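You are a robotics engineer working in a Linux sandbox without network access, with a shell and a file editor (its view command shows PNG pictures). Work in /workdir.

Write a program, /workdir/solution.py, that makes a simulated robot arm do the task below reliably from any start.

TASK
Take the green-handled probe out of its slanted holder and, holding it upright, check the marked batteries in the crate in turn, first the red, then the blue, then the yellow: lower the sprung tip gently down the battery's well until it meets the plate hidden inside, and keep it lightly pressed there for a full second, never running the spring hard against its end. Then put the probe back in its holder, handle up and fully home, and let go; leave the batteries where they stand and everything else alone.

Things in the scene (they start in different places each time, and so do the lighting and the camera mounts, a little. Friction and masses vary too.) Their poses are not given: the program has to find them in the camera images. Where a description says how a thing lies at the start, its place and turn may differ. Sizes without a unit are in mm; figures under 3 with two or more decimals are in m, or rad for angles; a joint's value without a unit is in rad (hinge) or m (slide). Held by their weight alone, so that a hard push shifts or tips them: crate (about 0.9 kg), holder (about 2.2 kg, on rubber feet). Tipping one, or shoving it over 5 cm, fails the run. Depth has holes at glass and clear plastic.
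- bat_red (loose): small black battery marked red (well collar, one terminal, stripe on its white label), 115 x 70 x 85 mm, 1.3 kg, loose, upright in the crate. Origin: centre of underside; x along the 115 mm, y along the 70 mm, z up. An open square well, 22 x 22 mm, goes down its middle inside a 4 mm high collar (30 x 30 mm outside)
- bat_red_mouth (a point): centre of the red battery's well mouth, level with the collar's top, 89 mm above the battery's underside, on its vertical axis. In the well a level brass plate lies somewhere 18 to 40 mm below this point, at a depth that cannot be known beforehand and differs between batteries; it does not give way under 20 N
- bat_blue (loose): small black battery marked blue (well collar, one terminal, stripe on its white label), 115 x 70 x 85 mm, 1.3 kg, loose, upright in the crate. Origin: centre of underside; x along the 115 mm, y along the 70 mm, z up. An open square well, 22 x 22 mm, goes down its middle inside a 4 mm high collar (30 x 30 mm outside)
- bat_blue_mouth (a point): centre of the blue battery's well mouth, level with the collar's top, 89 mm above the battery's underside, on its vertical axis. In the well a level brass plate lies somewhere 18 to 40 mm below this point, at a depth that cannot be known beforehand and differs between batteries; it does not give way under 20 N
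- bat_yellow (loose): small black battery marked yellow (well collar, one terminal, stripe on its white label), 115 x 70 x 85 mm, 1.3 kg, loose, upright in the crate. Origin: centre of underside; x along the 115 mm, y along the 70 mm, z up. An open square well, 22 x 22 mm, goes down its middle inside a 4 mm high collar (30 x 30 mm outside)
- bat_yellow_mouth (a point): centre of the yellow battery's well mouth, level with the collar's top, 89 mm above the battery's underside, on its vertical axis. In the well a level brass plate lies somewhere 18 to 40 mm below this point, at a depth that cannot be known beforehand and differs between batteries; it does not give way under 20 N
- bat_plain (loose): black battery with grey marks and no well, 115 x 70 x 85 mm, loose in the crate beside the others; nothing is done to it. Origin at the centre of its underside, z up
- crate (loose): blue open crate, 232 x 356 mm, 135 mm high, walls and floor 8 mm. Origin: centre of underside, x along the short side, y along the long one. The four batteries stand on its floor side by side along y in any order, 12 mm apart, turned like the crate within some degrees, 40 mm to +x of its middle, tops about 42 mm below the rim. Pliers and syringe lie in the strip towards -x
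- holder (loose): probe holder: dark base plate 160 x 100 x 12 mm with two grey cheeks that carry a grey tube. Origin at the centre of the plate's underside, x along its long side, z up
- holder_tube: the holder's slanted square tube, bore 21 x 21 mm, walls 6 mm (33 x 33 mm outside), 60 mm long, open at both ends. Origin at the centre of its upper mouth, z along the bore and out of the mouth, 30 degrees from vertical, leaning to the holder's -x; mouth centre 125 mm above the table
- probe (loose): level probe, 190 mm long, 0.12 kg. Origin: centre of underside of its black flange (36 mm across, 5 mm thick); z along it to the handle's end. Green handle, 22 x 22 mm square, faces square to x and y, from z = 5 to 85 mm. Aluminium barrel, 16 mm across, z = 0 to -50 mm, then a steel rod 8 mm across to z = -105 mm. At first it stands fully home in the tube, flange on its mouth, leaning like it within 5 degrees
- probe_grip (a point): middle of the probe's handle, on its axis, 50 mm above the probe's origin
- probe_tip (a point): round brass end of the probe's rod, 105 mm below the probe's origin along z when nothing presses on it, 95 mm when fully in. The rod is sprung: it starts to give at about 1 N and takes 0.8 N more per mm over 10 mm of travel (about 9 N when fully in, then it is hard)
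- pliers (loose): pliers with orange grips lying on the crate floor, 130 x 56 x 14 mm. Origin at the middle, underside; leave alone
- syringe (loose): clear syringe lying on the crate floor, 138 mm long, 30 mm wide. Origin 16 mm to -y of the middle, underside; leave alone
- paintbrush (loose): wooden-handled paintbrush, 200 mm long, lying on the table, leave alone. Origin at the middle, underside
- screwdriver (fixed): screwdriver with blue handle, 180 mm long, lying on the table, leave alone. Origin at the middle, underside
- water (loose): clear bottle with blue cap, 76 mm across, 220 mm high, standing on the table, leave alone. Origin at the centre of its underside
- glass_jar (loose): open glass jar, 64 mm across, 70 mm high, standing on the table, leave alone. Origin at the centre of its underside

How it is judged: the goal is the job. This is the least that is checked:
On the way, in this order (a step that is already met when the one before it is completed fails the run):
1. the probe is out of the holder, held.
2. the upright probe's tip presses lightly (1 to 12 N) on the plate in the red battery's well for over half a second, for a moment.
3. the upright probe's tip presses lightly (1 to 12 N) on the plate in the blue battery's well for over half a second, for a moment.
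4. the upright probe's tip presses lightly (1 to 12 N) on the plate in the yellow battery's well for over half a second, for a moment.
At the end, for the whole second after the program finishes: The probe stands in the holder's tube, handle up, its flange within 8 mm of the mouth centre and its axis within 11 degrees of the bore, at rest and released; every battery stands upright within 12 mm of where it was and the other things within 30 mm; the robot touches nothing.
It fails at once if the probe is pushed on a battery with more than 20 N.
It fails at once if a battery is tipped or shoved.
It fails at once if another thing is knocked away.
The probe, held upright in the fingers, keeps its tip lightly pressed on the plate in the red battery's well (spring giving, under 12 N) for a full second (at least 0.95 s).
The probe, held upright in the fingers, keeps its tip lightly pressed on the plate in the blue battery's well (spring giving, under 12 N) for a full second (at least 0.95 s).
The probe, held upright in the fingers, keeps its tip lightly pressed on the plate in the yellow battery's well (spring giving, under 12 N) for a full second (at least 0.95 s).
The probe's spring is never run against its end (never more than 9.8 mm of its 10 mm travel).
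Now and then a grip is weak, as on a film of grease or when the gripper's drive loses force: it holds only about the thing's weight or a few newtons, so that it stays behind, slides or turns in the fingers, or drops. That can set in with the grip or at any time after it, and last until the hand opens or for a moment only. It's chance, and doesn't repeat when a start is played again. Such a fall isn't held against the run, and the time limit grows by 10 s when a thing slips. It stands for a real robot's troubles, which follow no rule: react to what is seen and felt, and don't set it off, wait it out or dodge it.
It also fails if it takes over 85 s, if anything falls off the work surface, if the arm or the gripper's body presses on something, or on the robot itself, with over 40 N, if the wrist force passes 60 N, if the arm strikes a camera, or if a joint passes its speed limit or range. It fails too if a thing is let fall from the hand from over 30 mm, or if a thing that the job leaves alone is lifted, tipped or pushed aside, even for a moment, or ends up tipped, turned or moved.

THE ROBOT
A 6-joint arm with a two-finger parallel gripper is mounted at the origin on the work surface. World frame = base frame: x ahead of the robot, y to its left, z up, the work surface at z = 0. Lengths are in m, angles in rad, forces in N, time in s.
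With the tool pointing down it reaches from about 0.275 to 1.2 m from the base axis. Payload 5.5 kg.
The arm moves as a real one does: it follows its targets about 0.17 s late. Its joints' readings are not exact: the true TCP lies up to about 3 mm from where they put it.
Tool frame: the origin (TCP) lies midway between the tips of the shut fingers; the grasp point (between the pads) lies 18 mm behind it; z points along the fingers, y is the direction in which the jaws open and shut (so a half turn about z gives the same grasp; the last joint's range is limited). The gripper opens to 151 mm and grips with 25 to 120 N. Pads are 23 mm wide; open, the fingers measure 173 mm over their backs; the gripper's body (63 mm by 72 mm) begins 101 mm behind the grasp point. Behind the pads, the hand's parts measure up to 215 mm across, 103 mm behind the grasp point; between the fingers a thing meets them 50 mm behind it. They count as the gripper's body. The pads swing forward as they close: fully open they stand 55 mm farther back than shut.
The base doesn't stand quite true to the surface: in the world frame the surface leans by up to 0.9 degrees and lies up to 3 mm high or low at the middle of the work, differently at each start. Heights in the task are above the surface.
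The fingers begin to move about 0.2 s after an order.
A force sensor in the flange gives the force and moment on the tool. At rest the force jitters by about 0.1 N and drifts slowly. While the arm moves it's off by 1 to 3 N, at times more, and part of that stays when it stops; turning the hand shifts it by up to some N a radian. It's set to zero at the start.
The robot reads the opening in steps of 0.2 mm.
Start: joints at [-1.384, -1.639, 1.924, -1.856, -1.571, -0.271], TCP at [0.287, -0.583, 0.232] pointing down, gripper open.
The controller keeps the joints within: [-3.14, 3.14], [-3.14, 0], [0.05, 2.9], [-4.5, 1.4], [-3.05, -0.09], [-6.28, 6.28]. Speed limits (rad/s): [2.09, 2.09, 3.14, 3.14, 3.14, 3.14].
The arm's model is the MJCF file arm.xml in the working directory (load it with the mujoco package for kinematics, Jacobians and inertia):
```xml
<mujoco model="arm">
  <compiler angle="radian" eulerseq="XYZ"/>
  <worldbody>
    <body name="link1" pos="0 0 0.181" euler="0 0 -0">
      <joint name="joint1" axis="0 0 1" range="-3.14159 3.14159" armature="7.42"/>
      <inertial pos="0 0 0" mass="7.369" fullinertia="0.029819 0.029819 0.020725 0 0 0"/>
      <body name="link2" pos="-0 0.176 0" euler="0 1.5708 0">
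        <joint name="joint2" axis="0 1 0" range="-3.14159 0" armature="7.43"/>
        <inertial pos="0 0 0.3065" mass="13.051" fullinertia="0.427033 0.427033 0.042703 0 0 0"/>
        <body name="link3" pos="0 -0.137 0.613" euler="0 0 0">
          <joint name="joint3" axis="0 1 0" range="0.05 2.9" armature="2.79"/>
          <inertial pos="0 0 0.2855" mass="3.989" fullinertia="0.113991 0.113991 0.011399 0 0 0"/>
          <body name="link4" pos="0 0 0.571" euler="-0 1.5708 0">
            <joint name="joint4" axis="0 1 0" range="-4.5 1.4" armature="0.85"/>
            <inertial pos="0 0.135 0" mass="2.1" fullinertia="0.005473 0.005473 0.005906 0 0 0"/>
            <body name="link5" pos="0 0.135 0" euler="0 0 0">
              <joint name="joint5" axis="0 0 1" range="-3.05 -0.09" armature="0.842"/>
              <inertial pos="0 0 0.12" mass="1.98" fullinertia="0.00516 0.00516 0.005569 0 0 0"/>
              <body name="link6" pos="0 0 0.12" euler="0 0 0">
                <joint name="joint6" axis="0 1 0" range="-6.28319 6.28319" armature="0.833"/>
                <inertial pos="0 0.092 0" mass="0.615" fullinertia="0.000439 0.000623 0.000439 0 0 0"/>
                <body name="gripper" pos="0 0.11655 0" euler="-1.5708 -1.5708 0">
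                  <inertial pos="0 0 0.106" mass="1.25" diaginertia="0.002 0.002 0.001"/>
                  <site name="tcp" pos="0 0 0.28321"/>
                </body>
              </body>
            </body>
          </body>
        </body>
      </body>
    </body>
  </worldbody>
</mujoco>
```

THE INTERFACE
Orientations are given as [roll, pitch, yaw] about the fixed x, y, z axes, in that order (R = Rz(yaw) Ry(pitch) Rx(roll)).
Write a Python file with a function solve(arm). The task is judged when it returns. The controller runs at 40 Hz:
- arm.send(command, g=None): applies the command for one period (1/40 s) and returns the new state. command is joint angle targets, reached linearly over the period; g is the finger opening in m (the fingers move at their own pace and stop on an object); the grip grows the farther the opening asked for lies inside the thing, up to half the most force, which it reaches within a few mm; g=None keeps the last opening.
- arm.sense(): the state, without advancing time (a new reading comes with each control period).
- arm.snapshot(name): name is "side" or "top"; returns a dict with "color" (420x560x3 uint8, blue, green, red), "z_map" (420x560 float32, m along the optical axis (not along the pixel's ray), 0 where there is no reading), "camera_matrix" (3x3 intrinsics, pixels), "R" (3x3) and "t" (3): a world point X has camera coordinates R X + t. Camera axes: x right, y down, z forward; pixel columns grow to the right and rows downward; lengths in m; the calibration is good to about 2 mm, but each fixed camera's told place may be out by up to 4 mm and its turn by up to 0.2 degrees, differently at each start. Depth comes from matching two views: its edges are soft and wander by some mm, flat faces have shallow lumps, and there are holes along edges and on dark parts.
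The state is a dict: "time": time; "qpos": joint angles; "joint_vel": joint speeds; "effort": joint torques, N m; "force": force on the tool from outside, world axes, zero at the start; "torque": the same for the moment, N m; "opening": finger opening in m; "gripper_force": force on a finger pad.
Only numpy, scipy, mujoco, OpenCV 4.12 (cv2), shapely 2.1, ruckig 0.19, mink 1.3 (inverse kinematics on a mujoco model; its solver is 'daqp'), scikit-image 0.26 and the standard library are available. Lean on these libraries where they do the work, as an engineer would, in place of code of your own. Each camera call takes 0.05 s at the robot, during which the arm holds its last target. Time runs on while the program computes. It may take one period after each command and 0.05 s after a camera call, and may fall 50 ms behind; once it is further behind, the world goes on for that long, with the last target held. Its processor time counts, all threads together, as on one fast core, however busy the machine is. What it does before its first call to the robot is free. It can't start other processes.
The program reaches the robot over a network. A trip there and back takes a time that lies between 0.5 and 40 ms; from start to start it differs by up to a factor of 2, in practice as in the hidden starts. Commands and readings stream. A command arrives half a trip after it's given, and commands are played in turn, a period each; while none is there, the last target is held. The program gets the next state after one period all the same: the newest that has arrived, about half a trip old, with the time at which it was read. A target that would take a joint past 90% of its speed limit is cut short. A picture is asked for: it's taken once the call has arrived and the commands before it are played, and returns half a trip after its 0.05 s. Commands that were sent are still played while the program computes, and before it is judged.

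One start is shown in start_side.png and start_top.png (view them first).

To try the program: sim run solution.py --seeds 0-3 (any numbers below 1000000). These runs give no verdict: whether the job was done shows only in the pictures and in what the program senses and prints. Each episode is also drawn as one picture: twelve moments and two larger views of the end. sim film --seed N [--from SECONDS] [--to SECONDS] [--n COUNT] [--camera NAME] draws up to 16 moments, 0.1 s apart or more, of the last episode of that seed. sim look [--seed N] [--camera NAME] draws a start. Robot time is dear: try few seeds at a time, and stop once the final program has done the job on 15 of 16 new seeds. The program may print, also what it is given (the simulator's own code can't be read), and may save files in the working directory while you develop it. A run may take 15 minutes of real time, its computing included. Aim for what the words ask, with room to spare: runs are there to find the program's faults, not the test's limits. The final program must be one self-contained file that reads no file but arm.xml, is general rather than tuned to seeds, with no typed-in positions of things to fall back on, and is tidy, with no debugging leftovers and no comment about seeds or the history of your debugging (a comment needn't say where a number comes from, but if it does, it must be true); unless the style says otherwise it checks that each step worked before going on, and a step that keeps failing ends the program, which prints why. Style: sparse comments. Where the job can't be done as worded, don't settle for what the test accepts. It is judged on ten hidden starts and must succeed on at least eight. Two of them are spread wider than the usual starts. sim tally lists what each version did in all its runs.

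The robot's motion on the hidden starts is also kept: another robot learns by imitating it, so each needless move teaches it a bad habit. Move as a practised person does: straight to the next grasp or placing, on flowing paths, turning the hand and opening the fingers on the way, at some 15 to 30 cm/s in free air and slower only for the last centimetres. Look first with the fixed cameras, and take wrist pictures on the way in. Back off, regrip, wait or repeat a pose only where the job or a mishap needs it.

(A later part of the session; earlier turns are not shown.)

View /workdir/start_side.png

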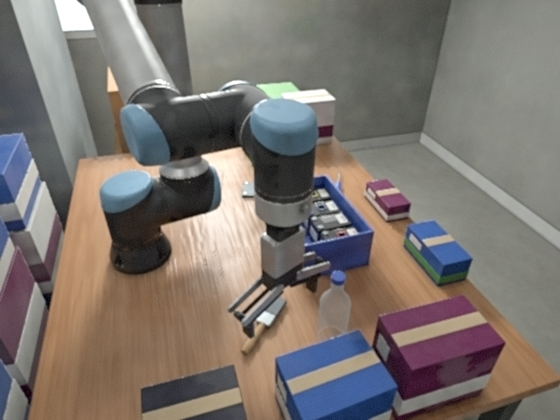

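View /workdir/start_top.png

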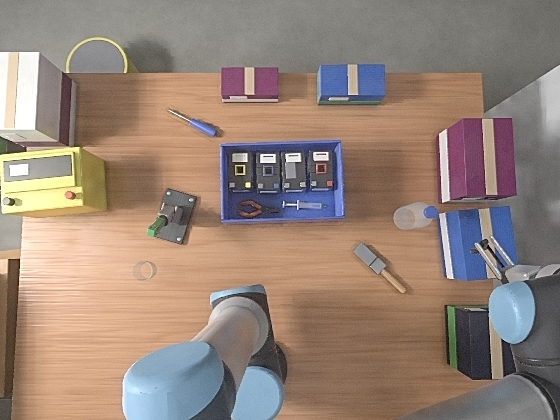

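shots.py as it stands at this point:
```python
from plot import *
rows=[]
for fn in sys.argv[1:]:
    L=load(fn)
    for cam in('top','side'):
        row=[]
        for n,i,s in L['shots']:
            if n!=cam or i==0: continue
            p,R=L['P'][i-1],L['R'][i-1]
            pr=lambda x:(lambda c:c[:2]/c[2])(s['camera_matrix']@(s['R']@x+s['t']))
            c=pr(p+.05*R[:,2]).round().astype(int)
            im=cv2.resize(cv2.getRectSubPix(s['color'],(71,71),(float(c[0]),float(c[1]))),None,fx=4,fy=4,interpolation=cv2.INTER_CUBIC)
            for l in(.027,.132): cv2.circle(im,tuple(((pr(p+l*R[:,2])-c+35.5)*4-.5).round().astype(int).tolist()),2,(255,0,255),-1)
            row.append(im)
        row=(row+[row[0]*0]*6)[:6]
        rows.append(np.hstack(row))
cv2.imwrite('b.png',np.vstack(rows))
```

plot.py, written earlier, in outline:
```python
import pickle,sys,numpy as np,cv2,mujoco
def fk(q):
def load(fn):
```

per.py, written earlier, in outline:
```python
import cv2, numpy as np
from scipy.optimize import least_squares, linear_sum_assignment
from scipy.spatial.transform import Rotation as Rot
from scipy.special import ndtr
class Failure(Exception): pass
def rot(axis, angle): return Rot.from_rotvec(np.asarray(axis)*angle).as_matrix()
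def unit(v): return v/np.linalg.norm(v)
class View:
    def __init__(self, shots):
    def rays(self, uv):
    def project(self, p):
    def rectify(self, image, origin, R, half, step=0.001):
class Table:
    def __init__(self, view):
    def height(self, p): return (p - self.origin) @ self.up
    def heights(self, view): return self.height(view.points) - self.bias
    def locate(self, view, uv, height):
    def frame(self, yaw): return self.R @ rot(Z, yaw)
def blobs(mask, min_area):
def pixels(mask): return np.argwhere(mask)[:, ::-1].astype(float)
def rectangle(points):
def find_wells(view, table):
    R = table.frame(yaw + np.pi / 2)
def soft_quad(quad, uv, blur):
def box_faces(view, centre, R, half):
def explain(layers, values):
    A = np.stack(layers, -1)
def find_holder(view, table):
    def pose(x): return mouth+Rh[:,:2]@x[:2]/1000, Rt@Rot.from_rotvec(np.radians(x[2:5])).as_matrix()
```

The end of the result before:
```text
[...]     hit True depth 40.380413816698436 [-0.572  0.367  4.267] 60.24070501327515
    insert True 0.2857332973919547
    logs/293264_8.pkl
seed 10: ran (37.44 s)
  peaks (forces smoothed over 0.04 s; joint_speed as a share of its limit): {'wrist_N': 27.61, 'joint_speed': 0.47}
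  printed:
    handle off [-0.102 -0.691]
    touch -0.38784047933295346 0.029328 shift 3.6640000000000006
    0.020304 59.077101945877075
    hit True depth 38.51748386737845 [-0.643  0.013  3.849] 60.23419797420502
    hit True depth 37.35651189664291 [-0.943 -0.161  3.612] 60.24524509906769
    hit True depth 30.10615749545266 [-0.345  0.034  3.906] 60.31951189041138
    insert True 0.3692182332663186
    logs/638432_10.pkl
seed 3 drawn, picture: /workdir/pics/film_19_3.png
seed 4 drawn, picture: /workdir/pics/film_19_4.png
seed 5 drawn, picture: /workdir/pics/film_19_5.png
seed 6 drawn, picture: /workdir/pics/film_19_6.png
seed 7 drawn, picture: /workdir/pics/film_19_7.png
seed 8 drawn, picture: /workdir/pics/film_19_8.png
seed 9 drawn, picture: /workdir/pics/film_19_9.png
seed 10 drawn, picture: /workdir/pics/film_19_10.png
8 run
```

```bash
cd /workdir; python plot.py logs/674553_9.pkl; cp a.png c.png; python plot.py logs/293264_8.pkl 3 9; python shots.py logs/674553_9.pkl logs/293264_8.pkl logs/638432_10.pkl
```

View /workdir/c.png

View /workdir/a.png

View /workdir/b.png

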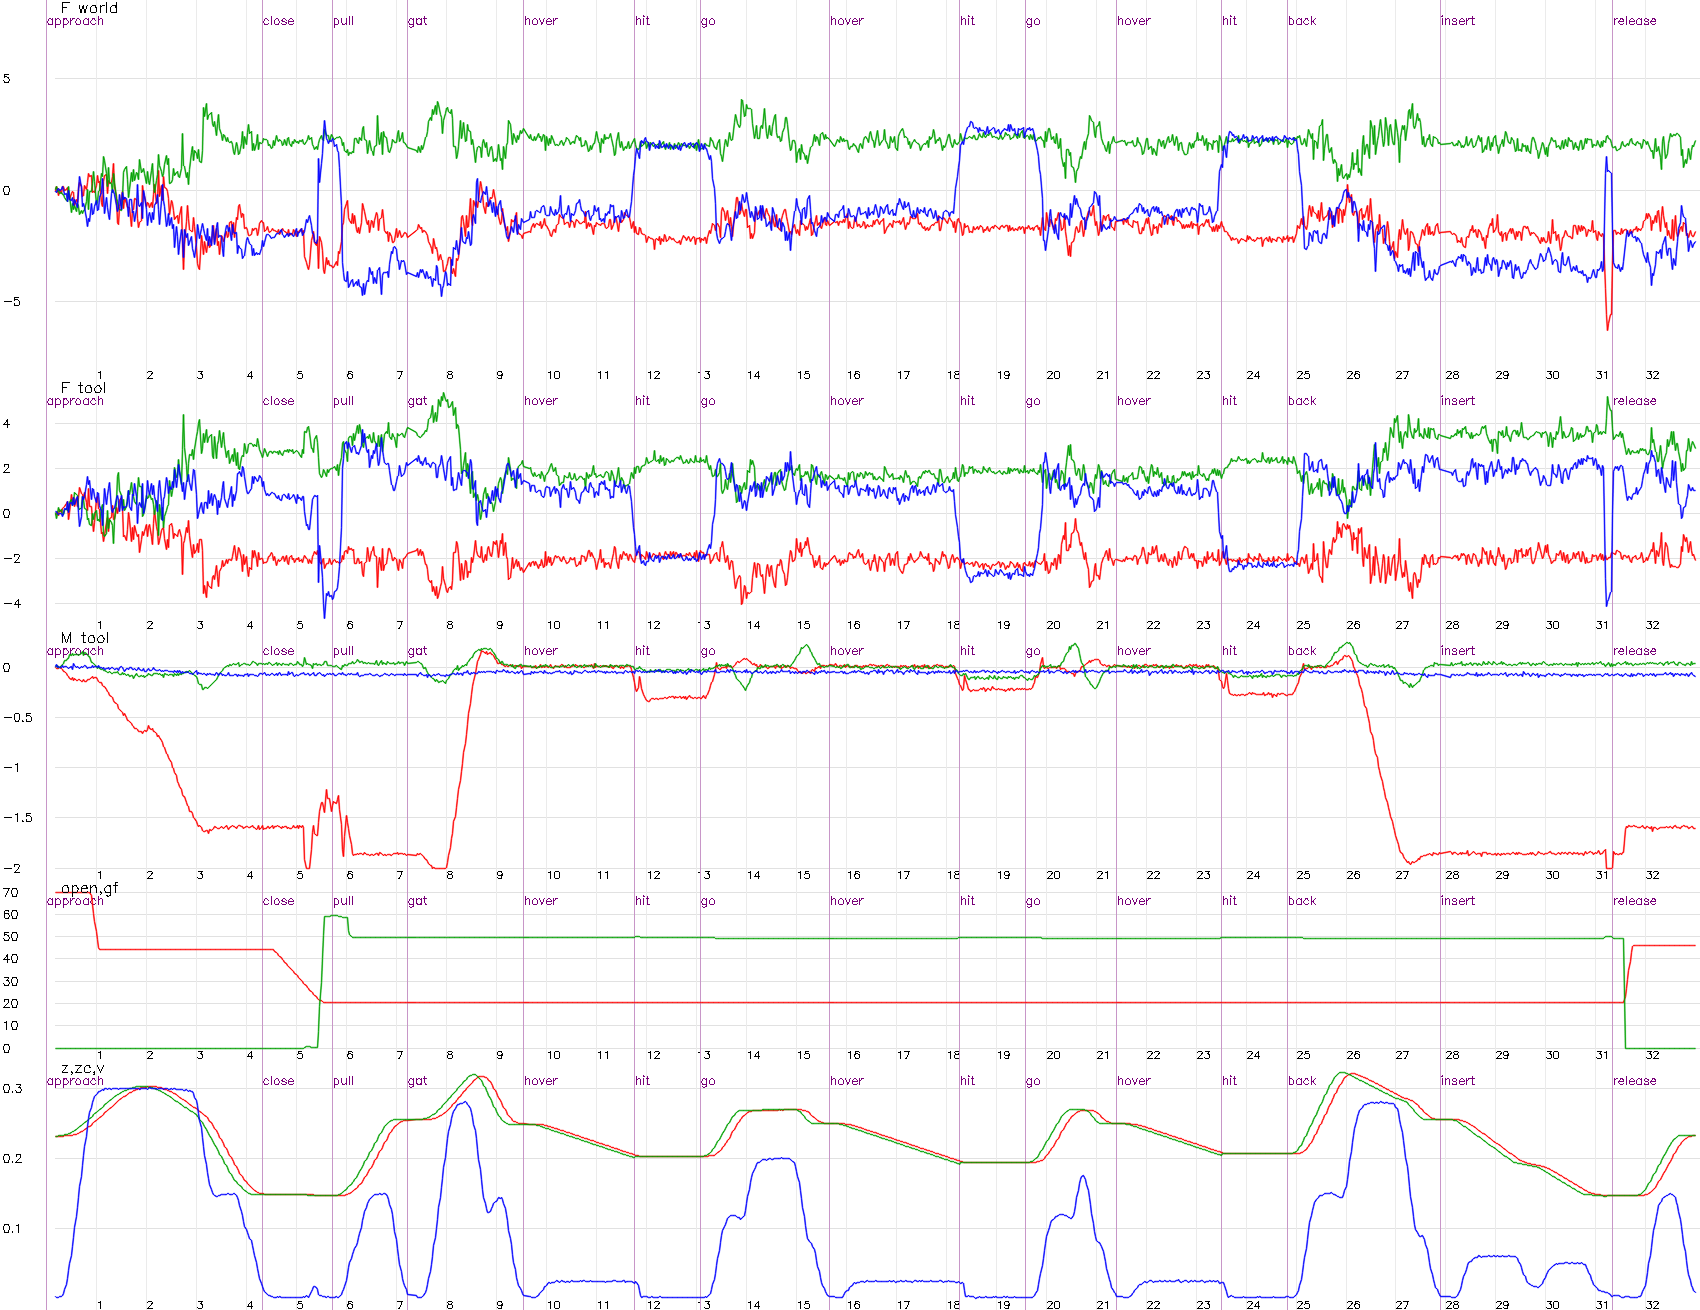

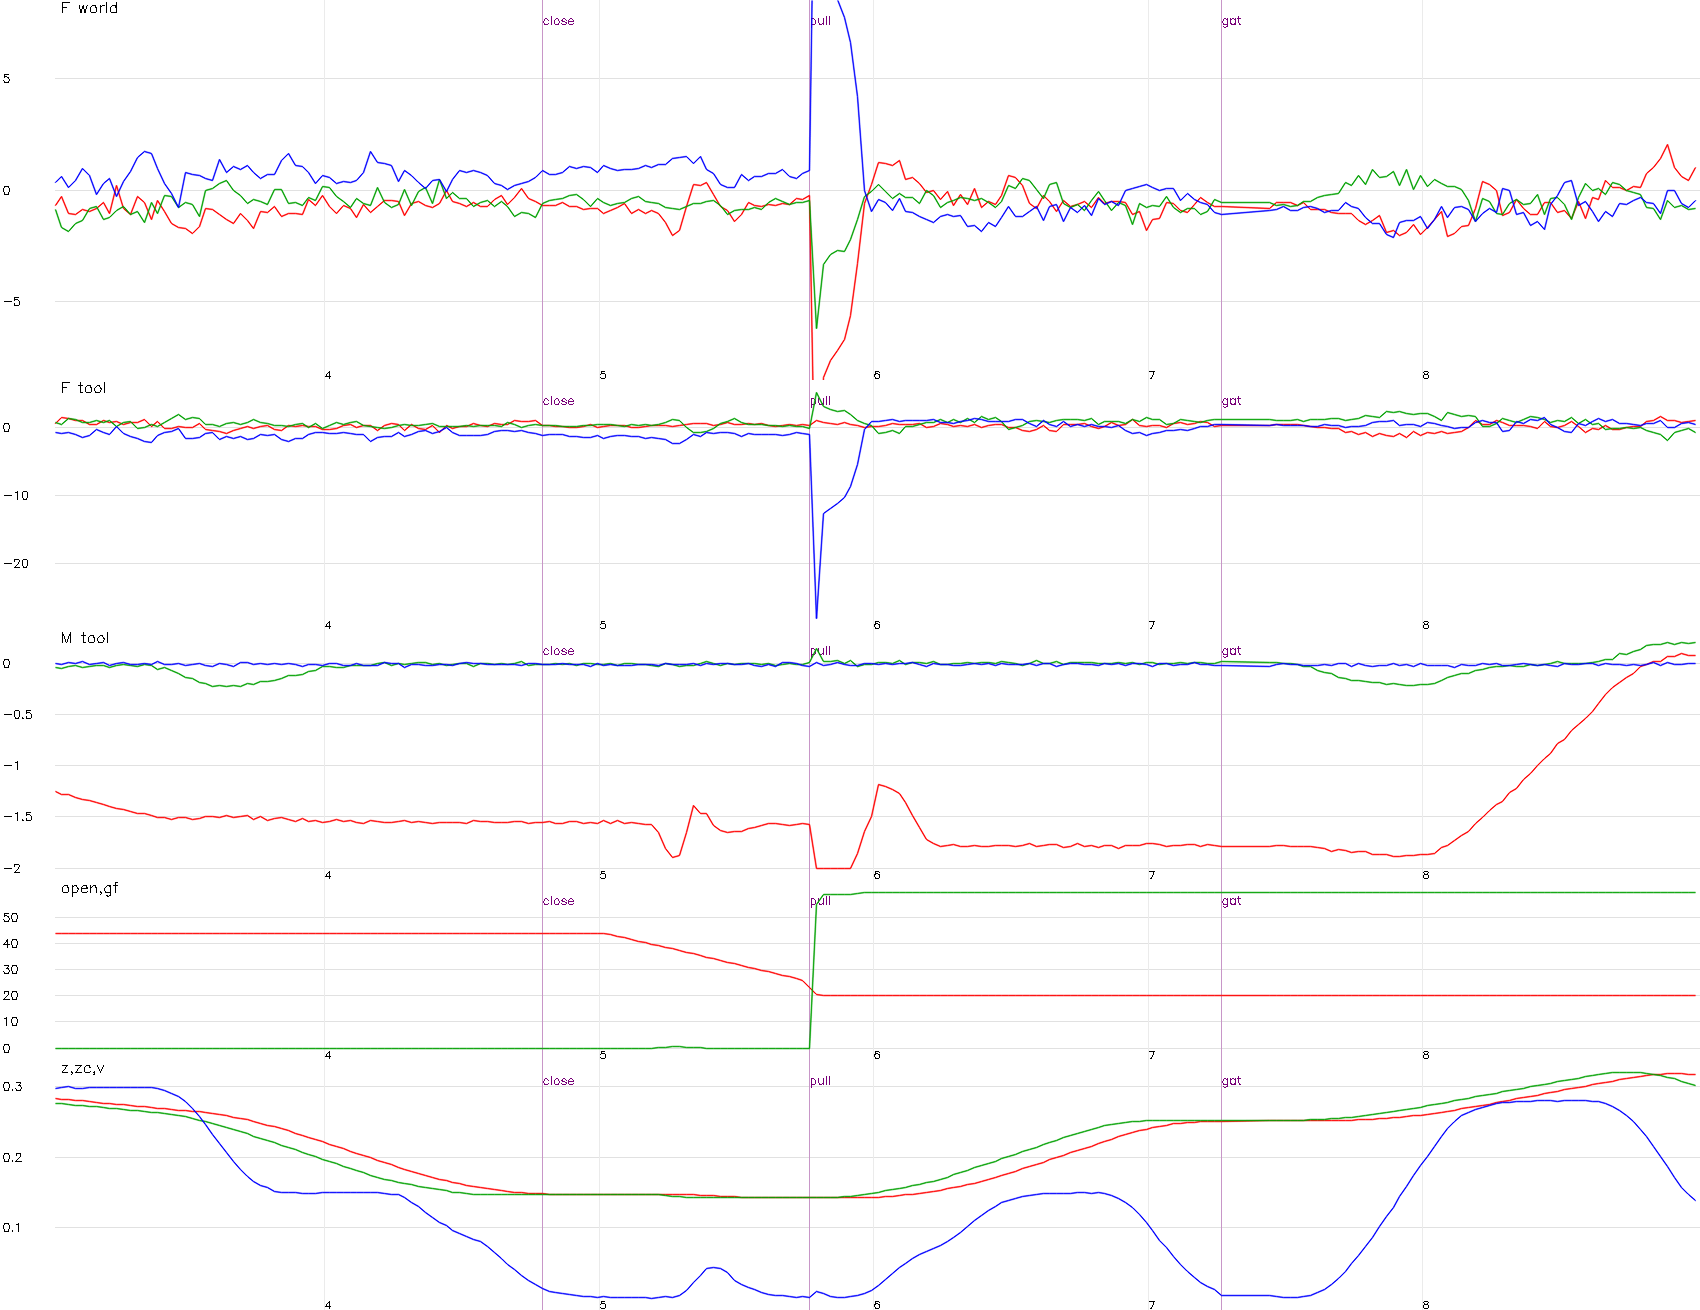

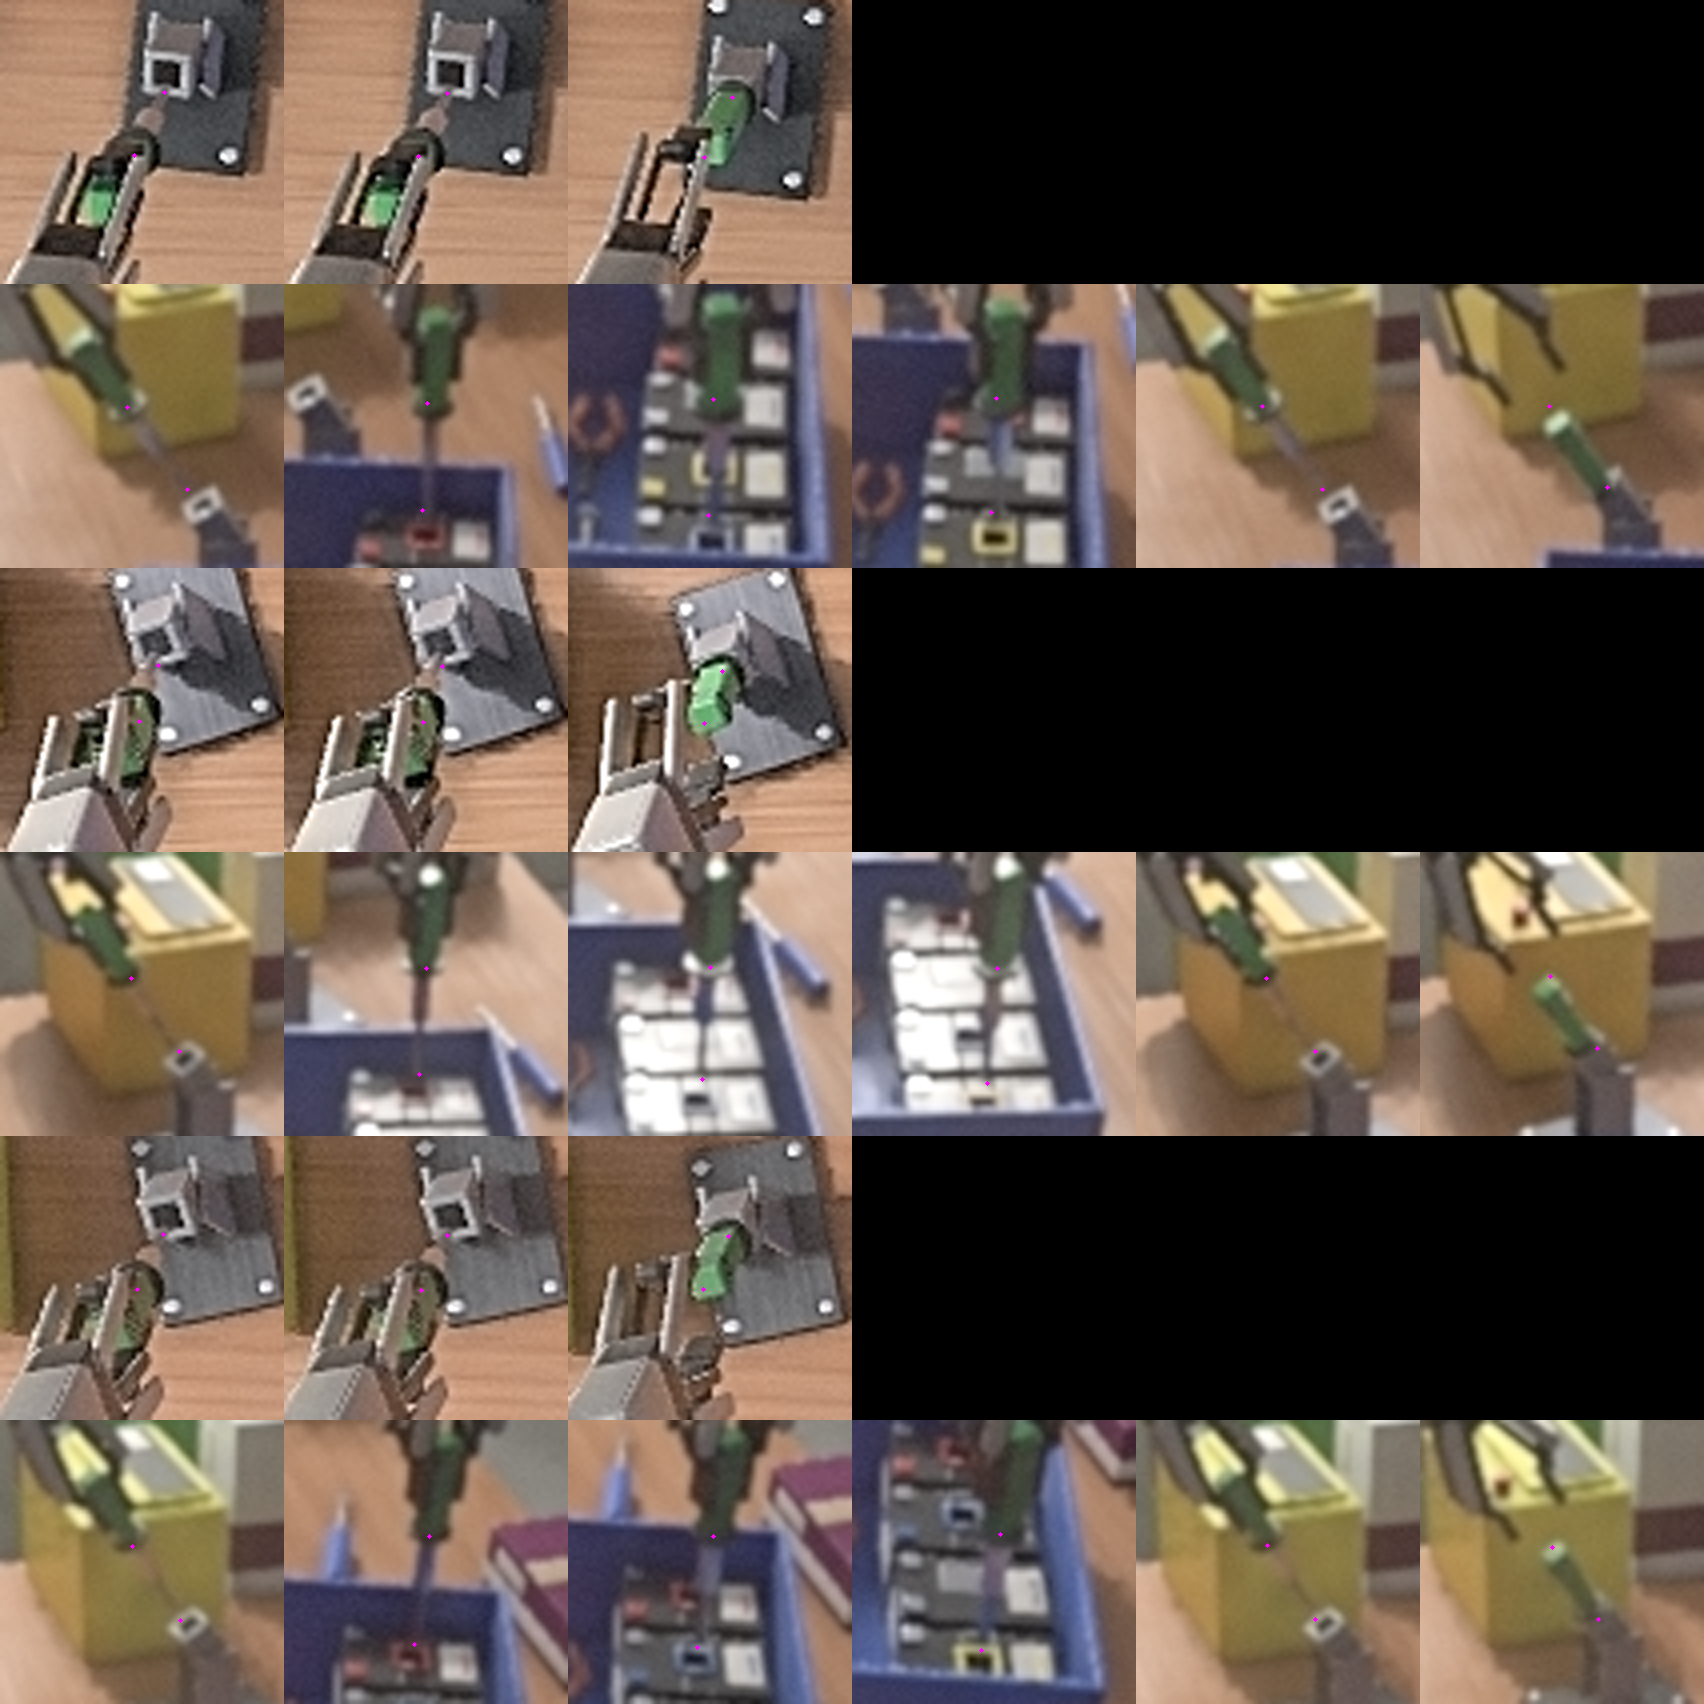

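```bash
cd /workdir; cat > sl.py <<'E'
from plot import *
from per import View,unit
import glob,itertools
np.set_printoptions(precision=1,suppress=True,linewidth=200)
CORN=np.array(list(itertools.product((-.011,.011),(-.011,.011),(.005,.085))))
def greenness(v):
    b,g,r=cv2.split(cv2.GaussianBlur(v.color,(0,0),.7))
    return np.clip((g-np.maximum(r,b))/(g+10)/.15,0,1)
def shift(v,p,R):
    uv=v.project(p+CORN@R.T); c=uv.mean(0)
    gm=greenness(v)*~(v.depth>((p-v.eye)@v.R[2])+.2)
    S=4;h=18;rng=22
    t=np.zeros(((2*h+1)*S,)*2,np.float32)
    cv2.fillConvexPoly(t,cv2.convexHull(((uv-c+h+.5)*S-.5).round().astype(np.int32)),1)
    t=cv2.GaussianBlur(t,(0,0),S)
    im=cv2.resize(cv2.getRectSubPix(gm,(2*(h+rng)+1,)*2,tuple(map(float,c))),None,fx=S,fy=S)
    m=cv2.matchTemplate(im,t,cv2.TM_CCOEFF_NORMED);_,q,_,l=cv2.minMaxLoc(m)
    return np.array(l)/S-rng,q,im
rows=[]
for fn in sorted(glob.glob('logs/*')):
    L=load(fn);o=[];row=[];sh=[x for x in L['shots'] if x[0]=='side']
    for k,(n,i,s) in enumerate(sh):
        v=View([s]);p,R=L['P'][i-1],L['R'][i-1]
        if k==len(sh)-1: R=L['meta']['Rt'];j=np.argmax(L['gripper_force']>55);p=L['P'][j]+.027*L['R'][j][:,2]
        else: p=p+.027*R[:,2];R=R*[1,-1,-1]
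        d,q,im=shift(v,p,R);ax=(v.project(p+.001*R[:,2])-v.project(p));row.append(cv2.resize(im,(150,150)))
        if k==0:d0=d
        o.append('%5.1f %5.1f q%.2f'%(-(d-d0)@ax/(ax@ax),(d-d0)@unit(ax[::-1]*[1,-1])*3.4,q))
    print(d0,' |'.join(o));rows.append(np.hstack((row+[row[0]*0])[:6]))
rows+=[rows[0]*0]*(len(rows)%2);n=len(rows)//2
cv2.imwrite('b.png',(np.hstack([np.vstack(rows[:n]),np.vstack(rows[n:])])*255).astype(np.uint8))
E
python sl.py
```

View /workdir/b.png

```text
[3.2 1.8]   0.0   0.0 q0.96 |  4.5   0.4 q0.91 | -3.6   1.1 q0.89 | -5.6   1.2 q0.90 |  3.0  -0.2 q0.90
[-0.8 -0.5]   0.0   0.0 q0.87 |  1.6  -4.4 q0.74 |  4.0  -6.3 q0.76 |  3.6  -8.0 q0.77 |  0.0   0.0 q0.87 | -4.2   1.2 q0.84
[0.8 1.5]   0.0   0.0 q0.92 |  3.4  -1.0 q0.98 | -2.7  -0.8 q0.98 |  3.4  -1.8 q0.97 |  2.2   0.2 q0.92 |  1.5  -0.2 q0.98
[-1.5 -0.5]   0.0   0.0 q0.84 | -0.2  -5.1 q0.89 | -0.5  -5.9 q0.81 | -2.2  -5.0 q0.89 |  0.6  -0.7 q0.84 |  0.9  -2.6 q0.68
[-0.5 -0.8]   0.0   0.0 q0.95 |  0.7  -6.8 q0.89 |  2.5  -5.2 q0.86 | -1.9  -3.3 q0.80 |  0.0   0.0 q0.95 | -3.4   0.4 q0.92
[-0.5  0. ]   0.0   0.0 q0.97 | -1.2  -4.2 q0.94 | -2.2  -4.1 q0.93 |  5.8  -4.8 q0.92 |  1.3  -0.2 q0.97 |  5.3  -3.0 q0.96
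[ 0.2 -0.5]   0.0   0.0 q0.93 |  2.7  -7.9 q0.91 | -0.7  -7.6 q0.92 |  3.9  -8.2 q0.86 |  3.7   2.0 q0.70
[1. 0.]   0.0   0.0 q0.93 |  1.7  -1.0 q0.94 | -0.1  -0.8 q0.96 | -3.7   0.3 q0.93 |  2.2   0.2 q0.94 |  1.2  -1.4 q0.94
[ 0.2 -0.5]   0.0   0.0 q0.92 |  3.7  -4.0 q0.96 | -0.8  -5.0 q0.98 | -1.5  -4.1 q0.94 |  2.6   1.4 q0.90
[-0.2 -2.2]   0.0   0.0 q0.83 | -0.1  -6.9 q0.58 |  1.8  -6.3 q0.59 |  2.3  -7.3 q0.70 |  0.0   0.0 q0.79 | 36.1 -73.5 q1.00
[0.8 1. ]   0.0   0.0 q0.87 | -1.0  -1.7 q0.86 |  2.5  -2.7 q0.95 |  4.3  -1.9 q0.93 |  1.4  -0.2 q0.88 |  0.0   0.0 q0.87
```

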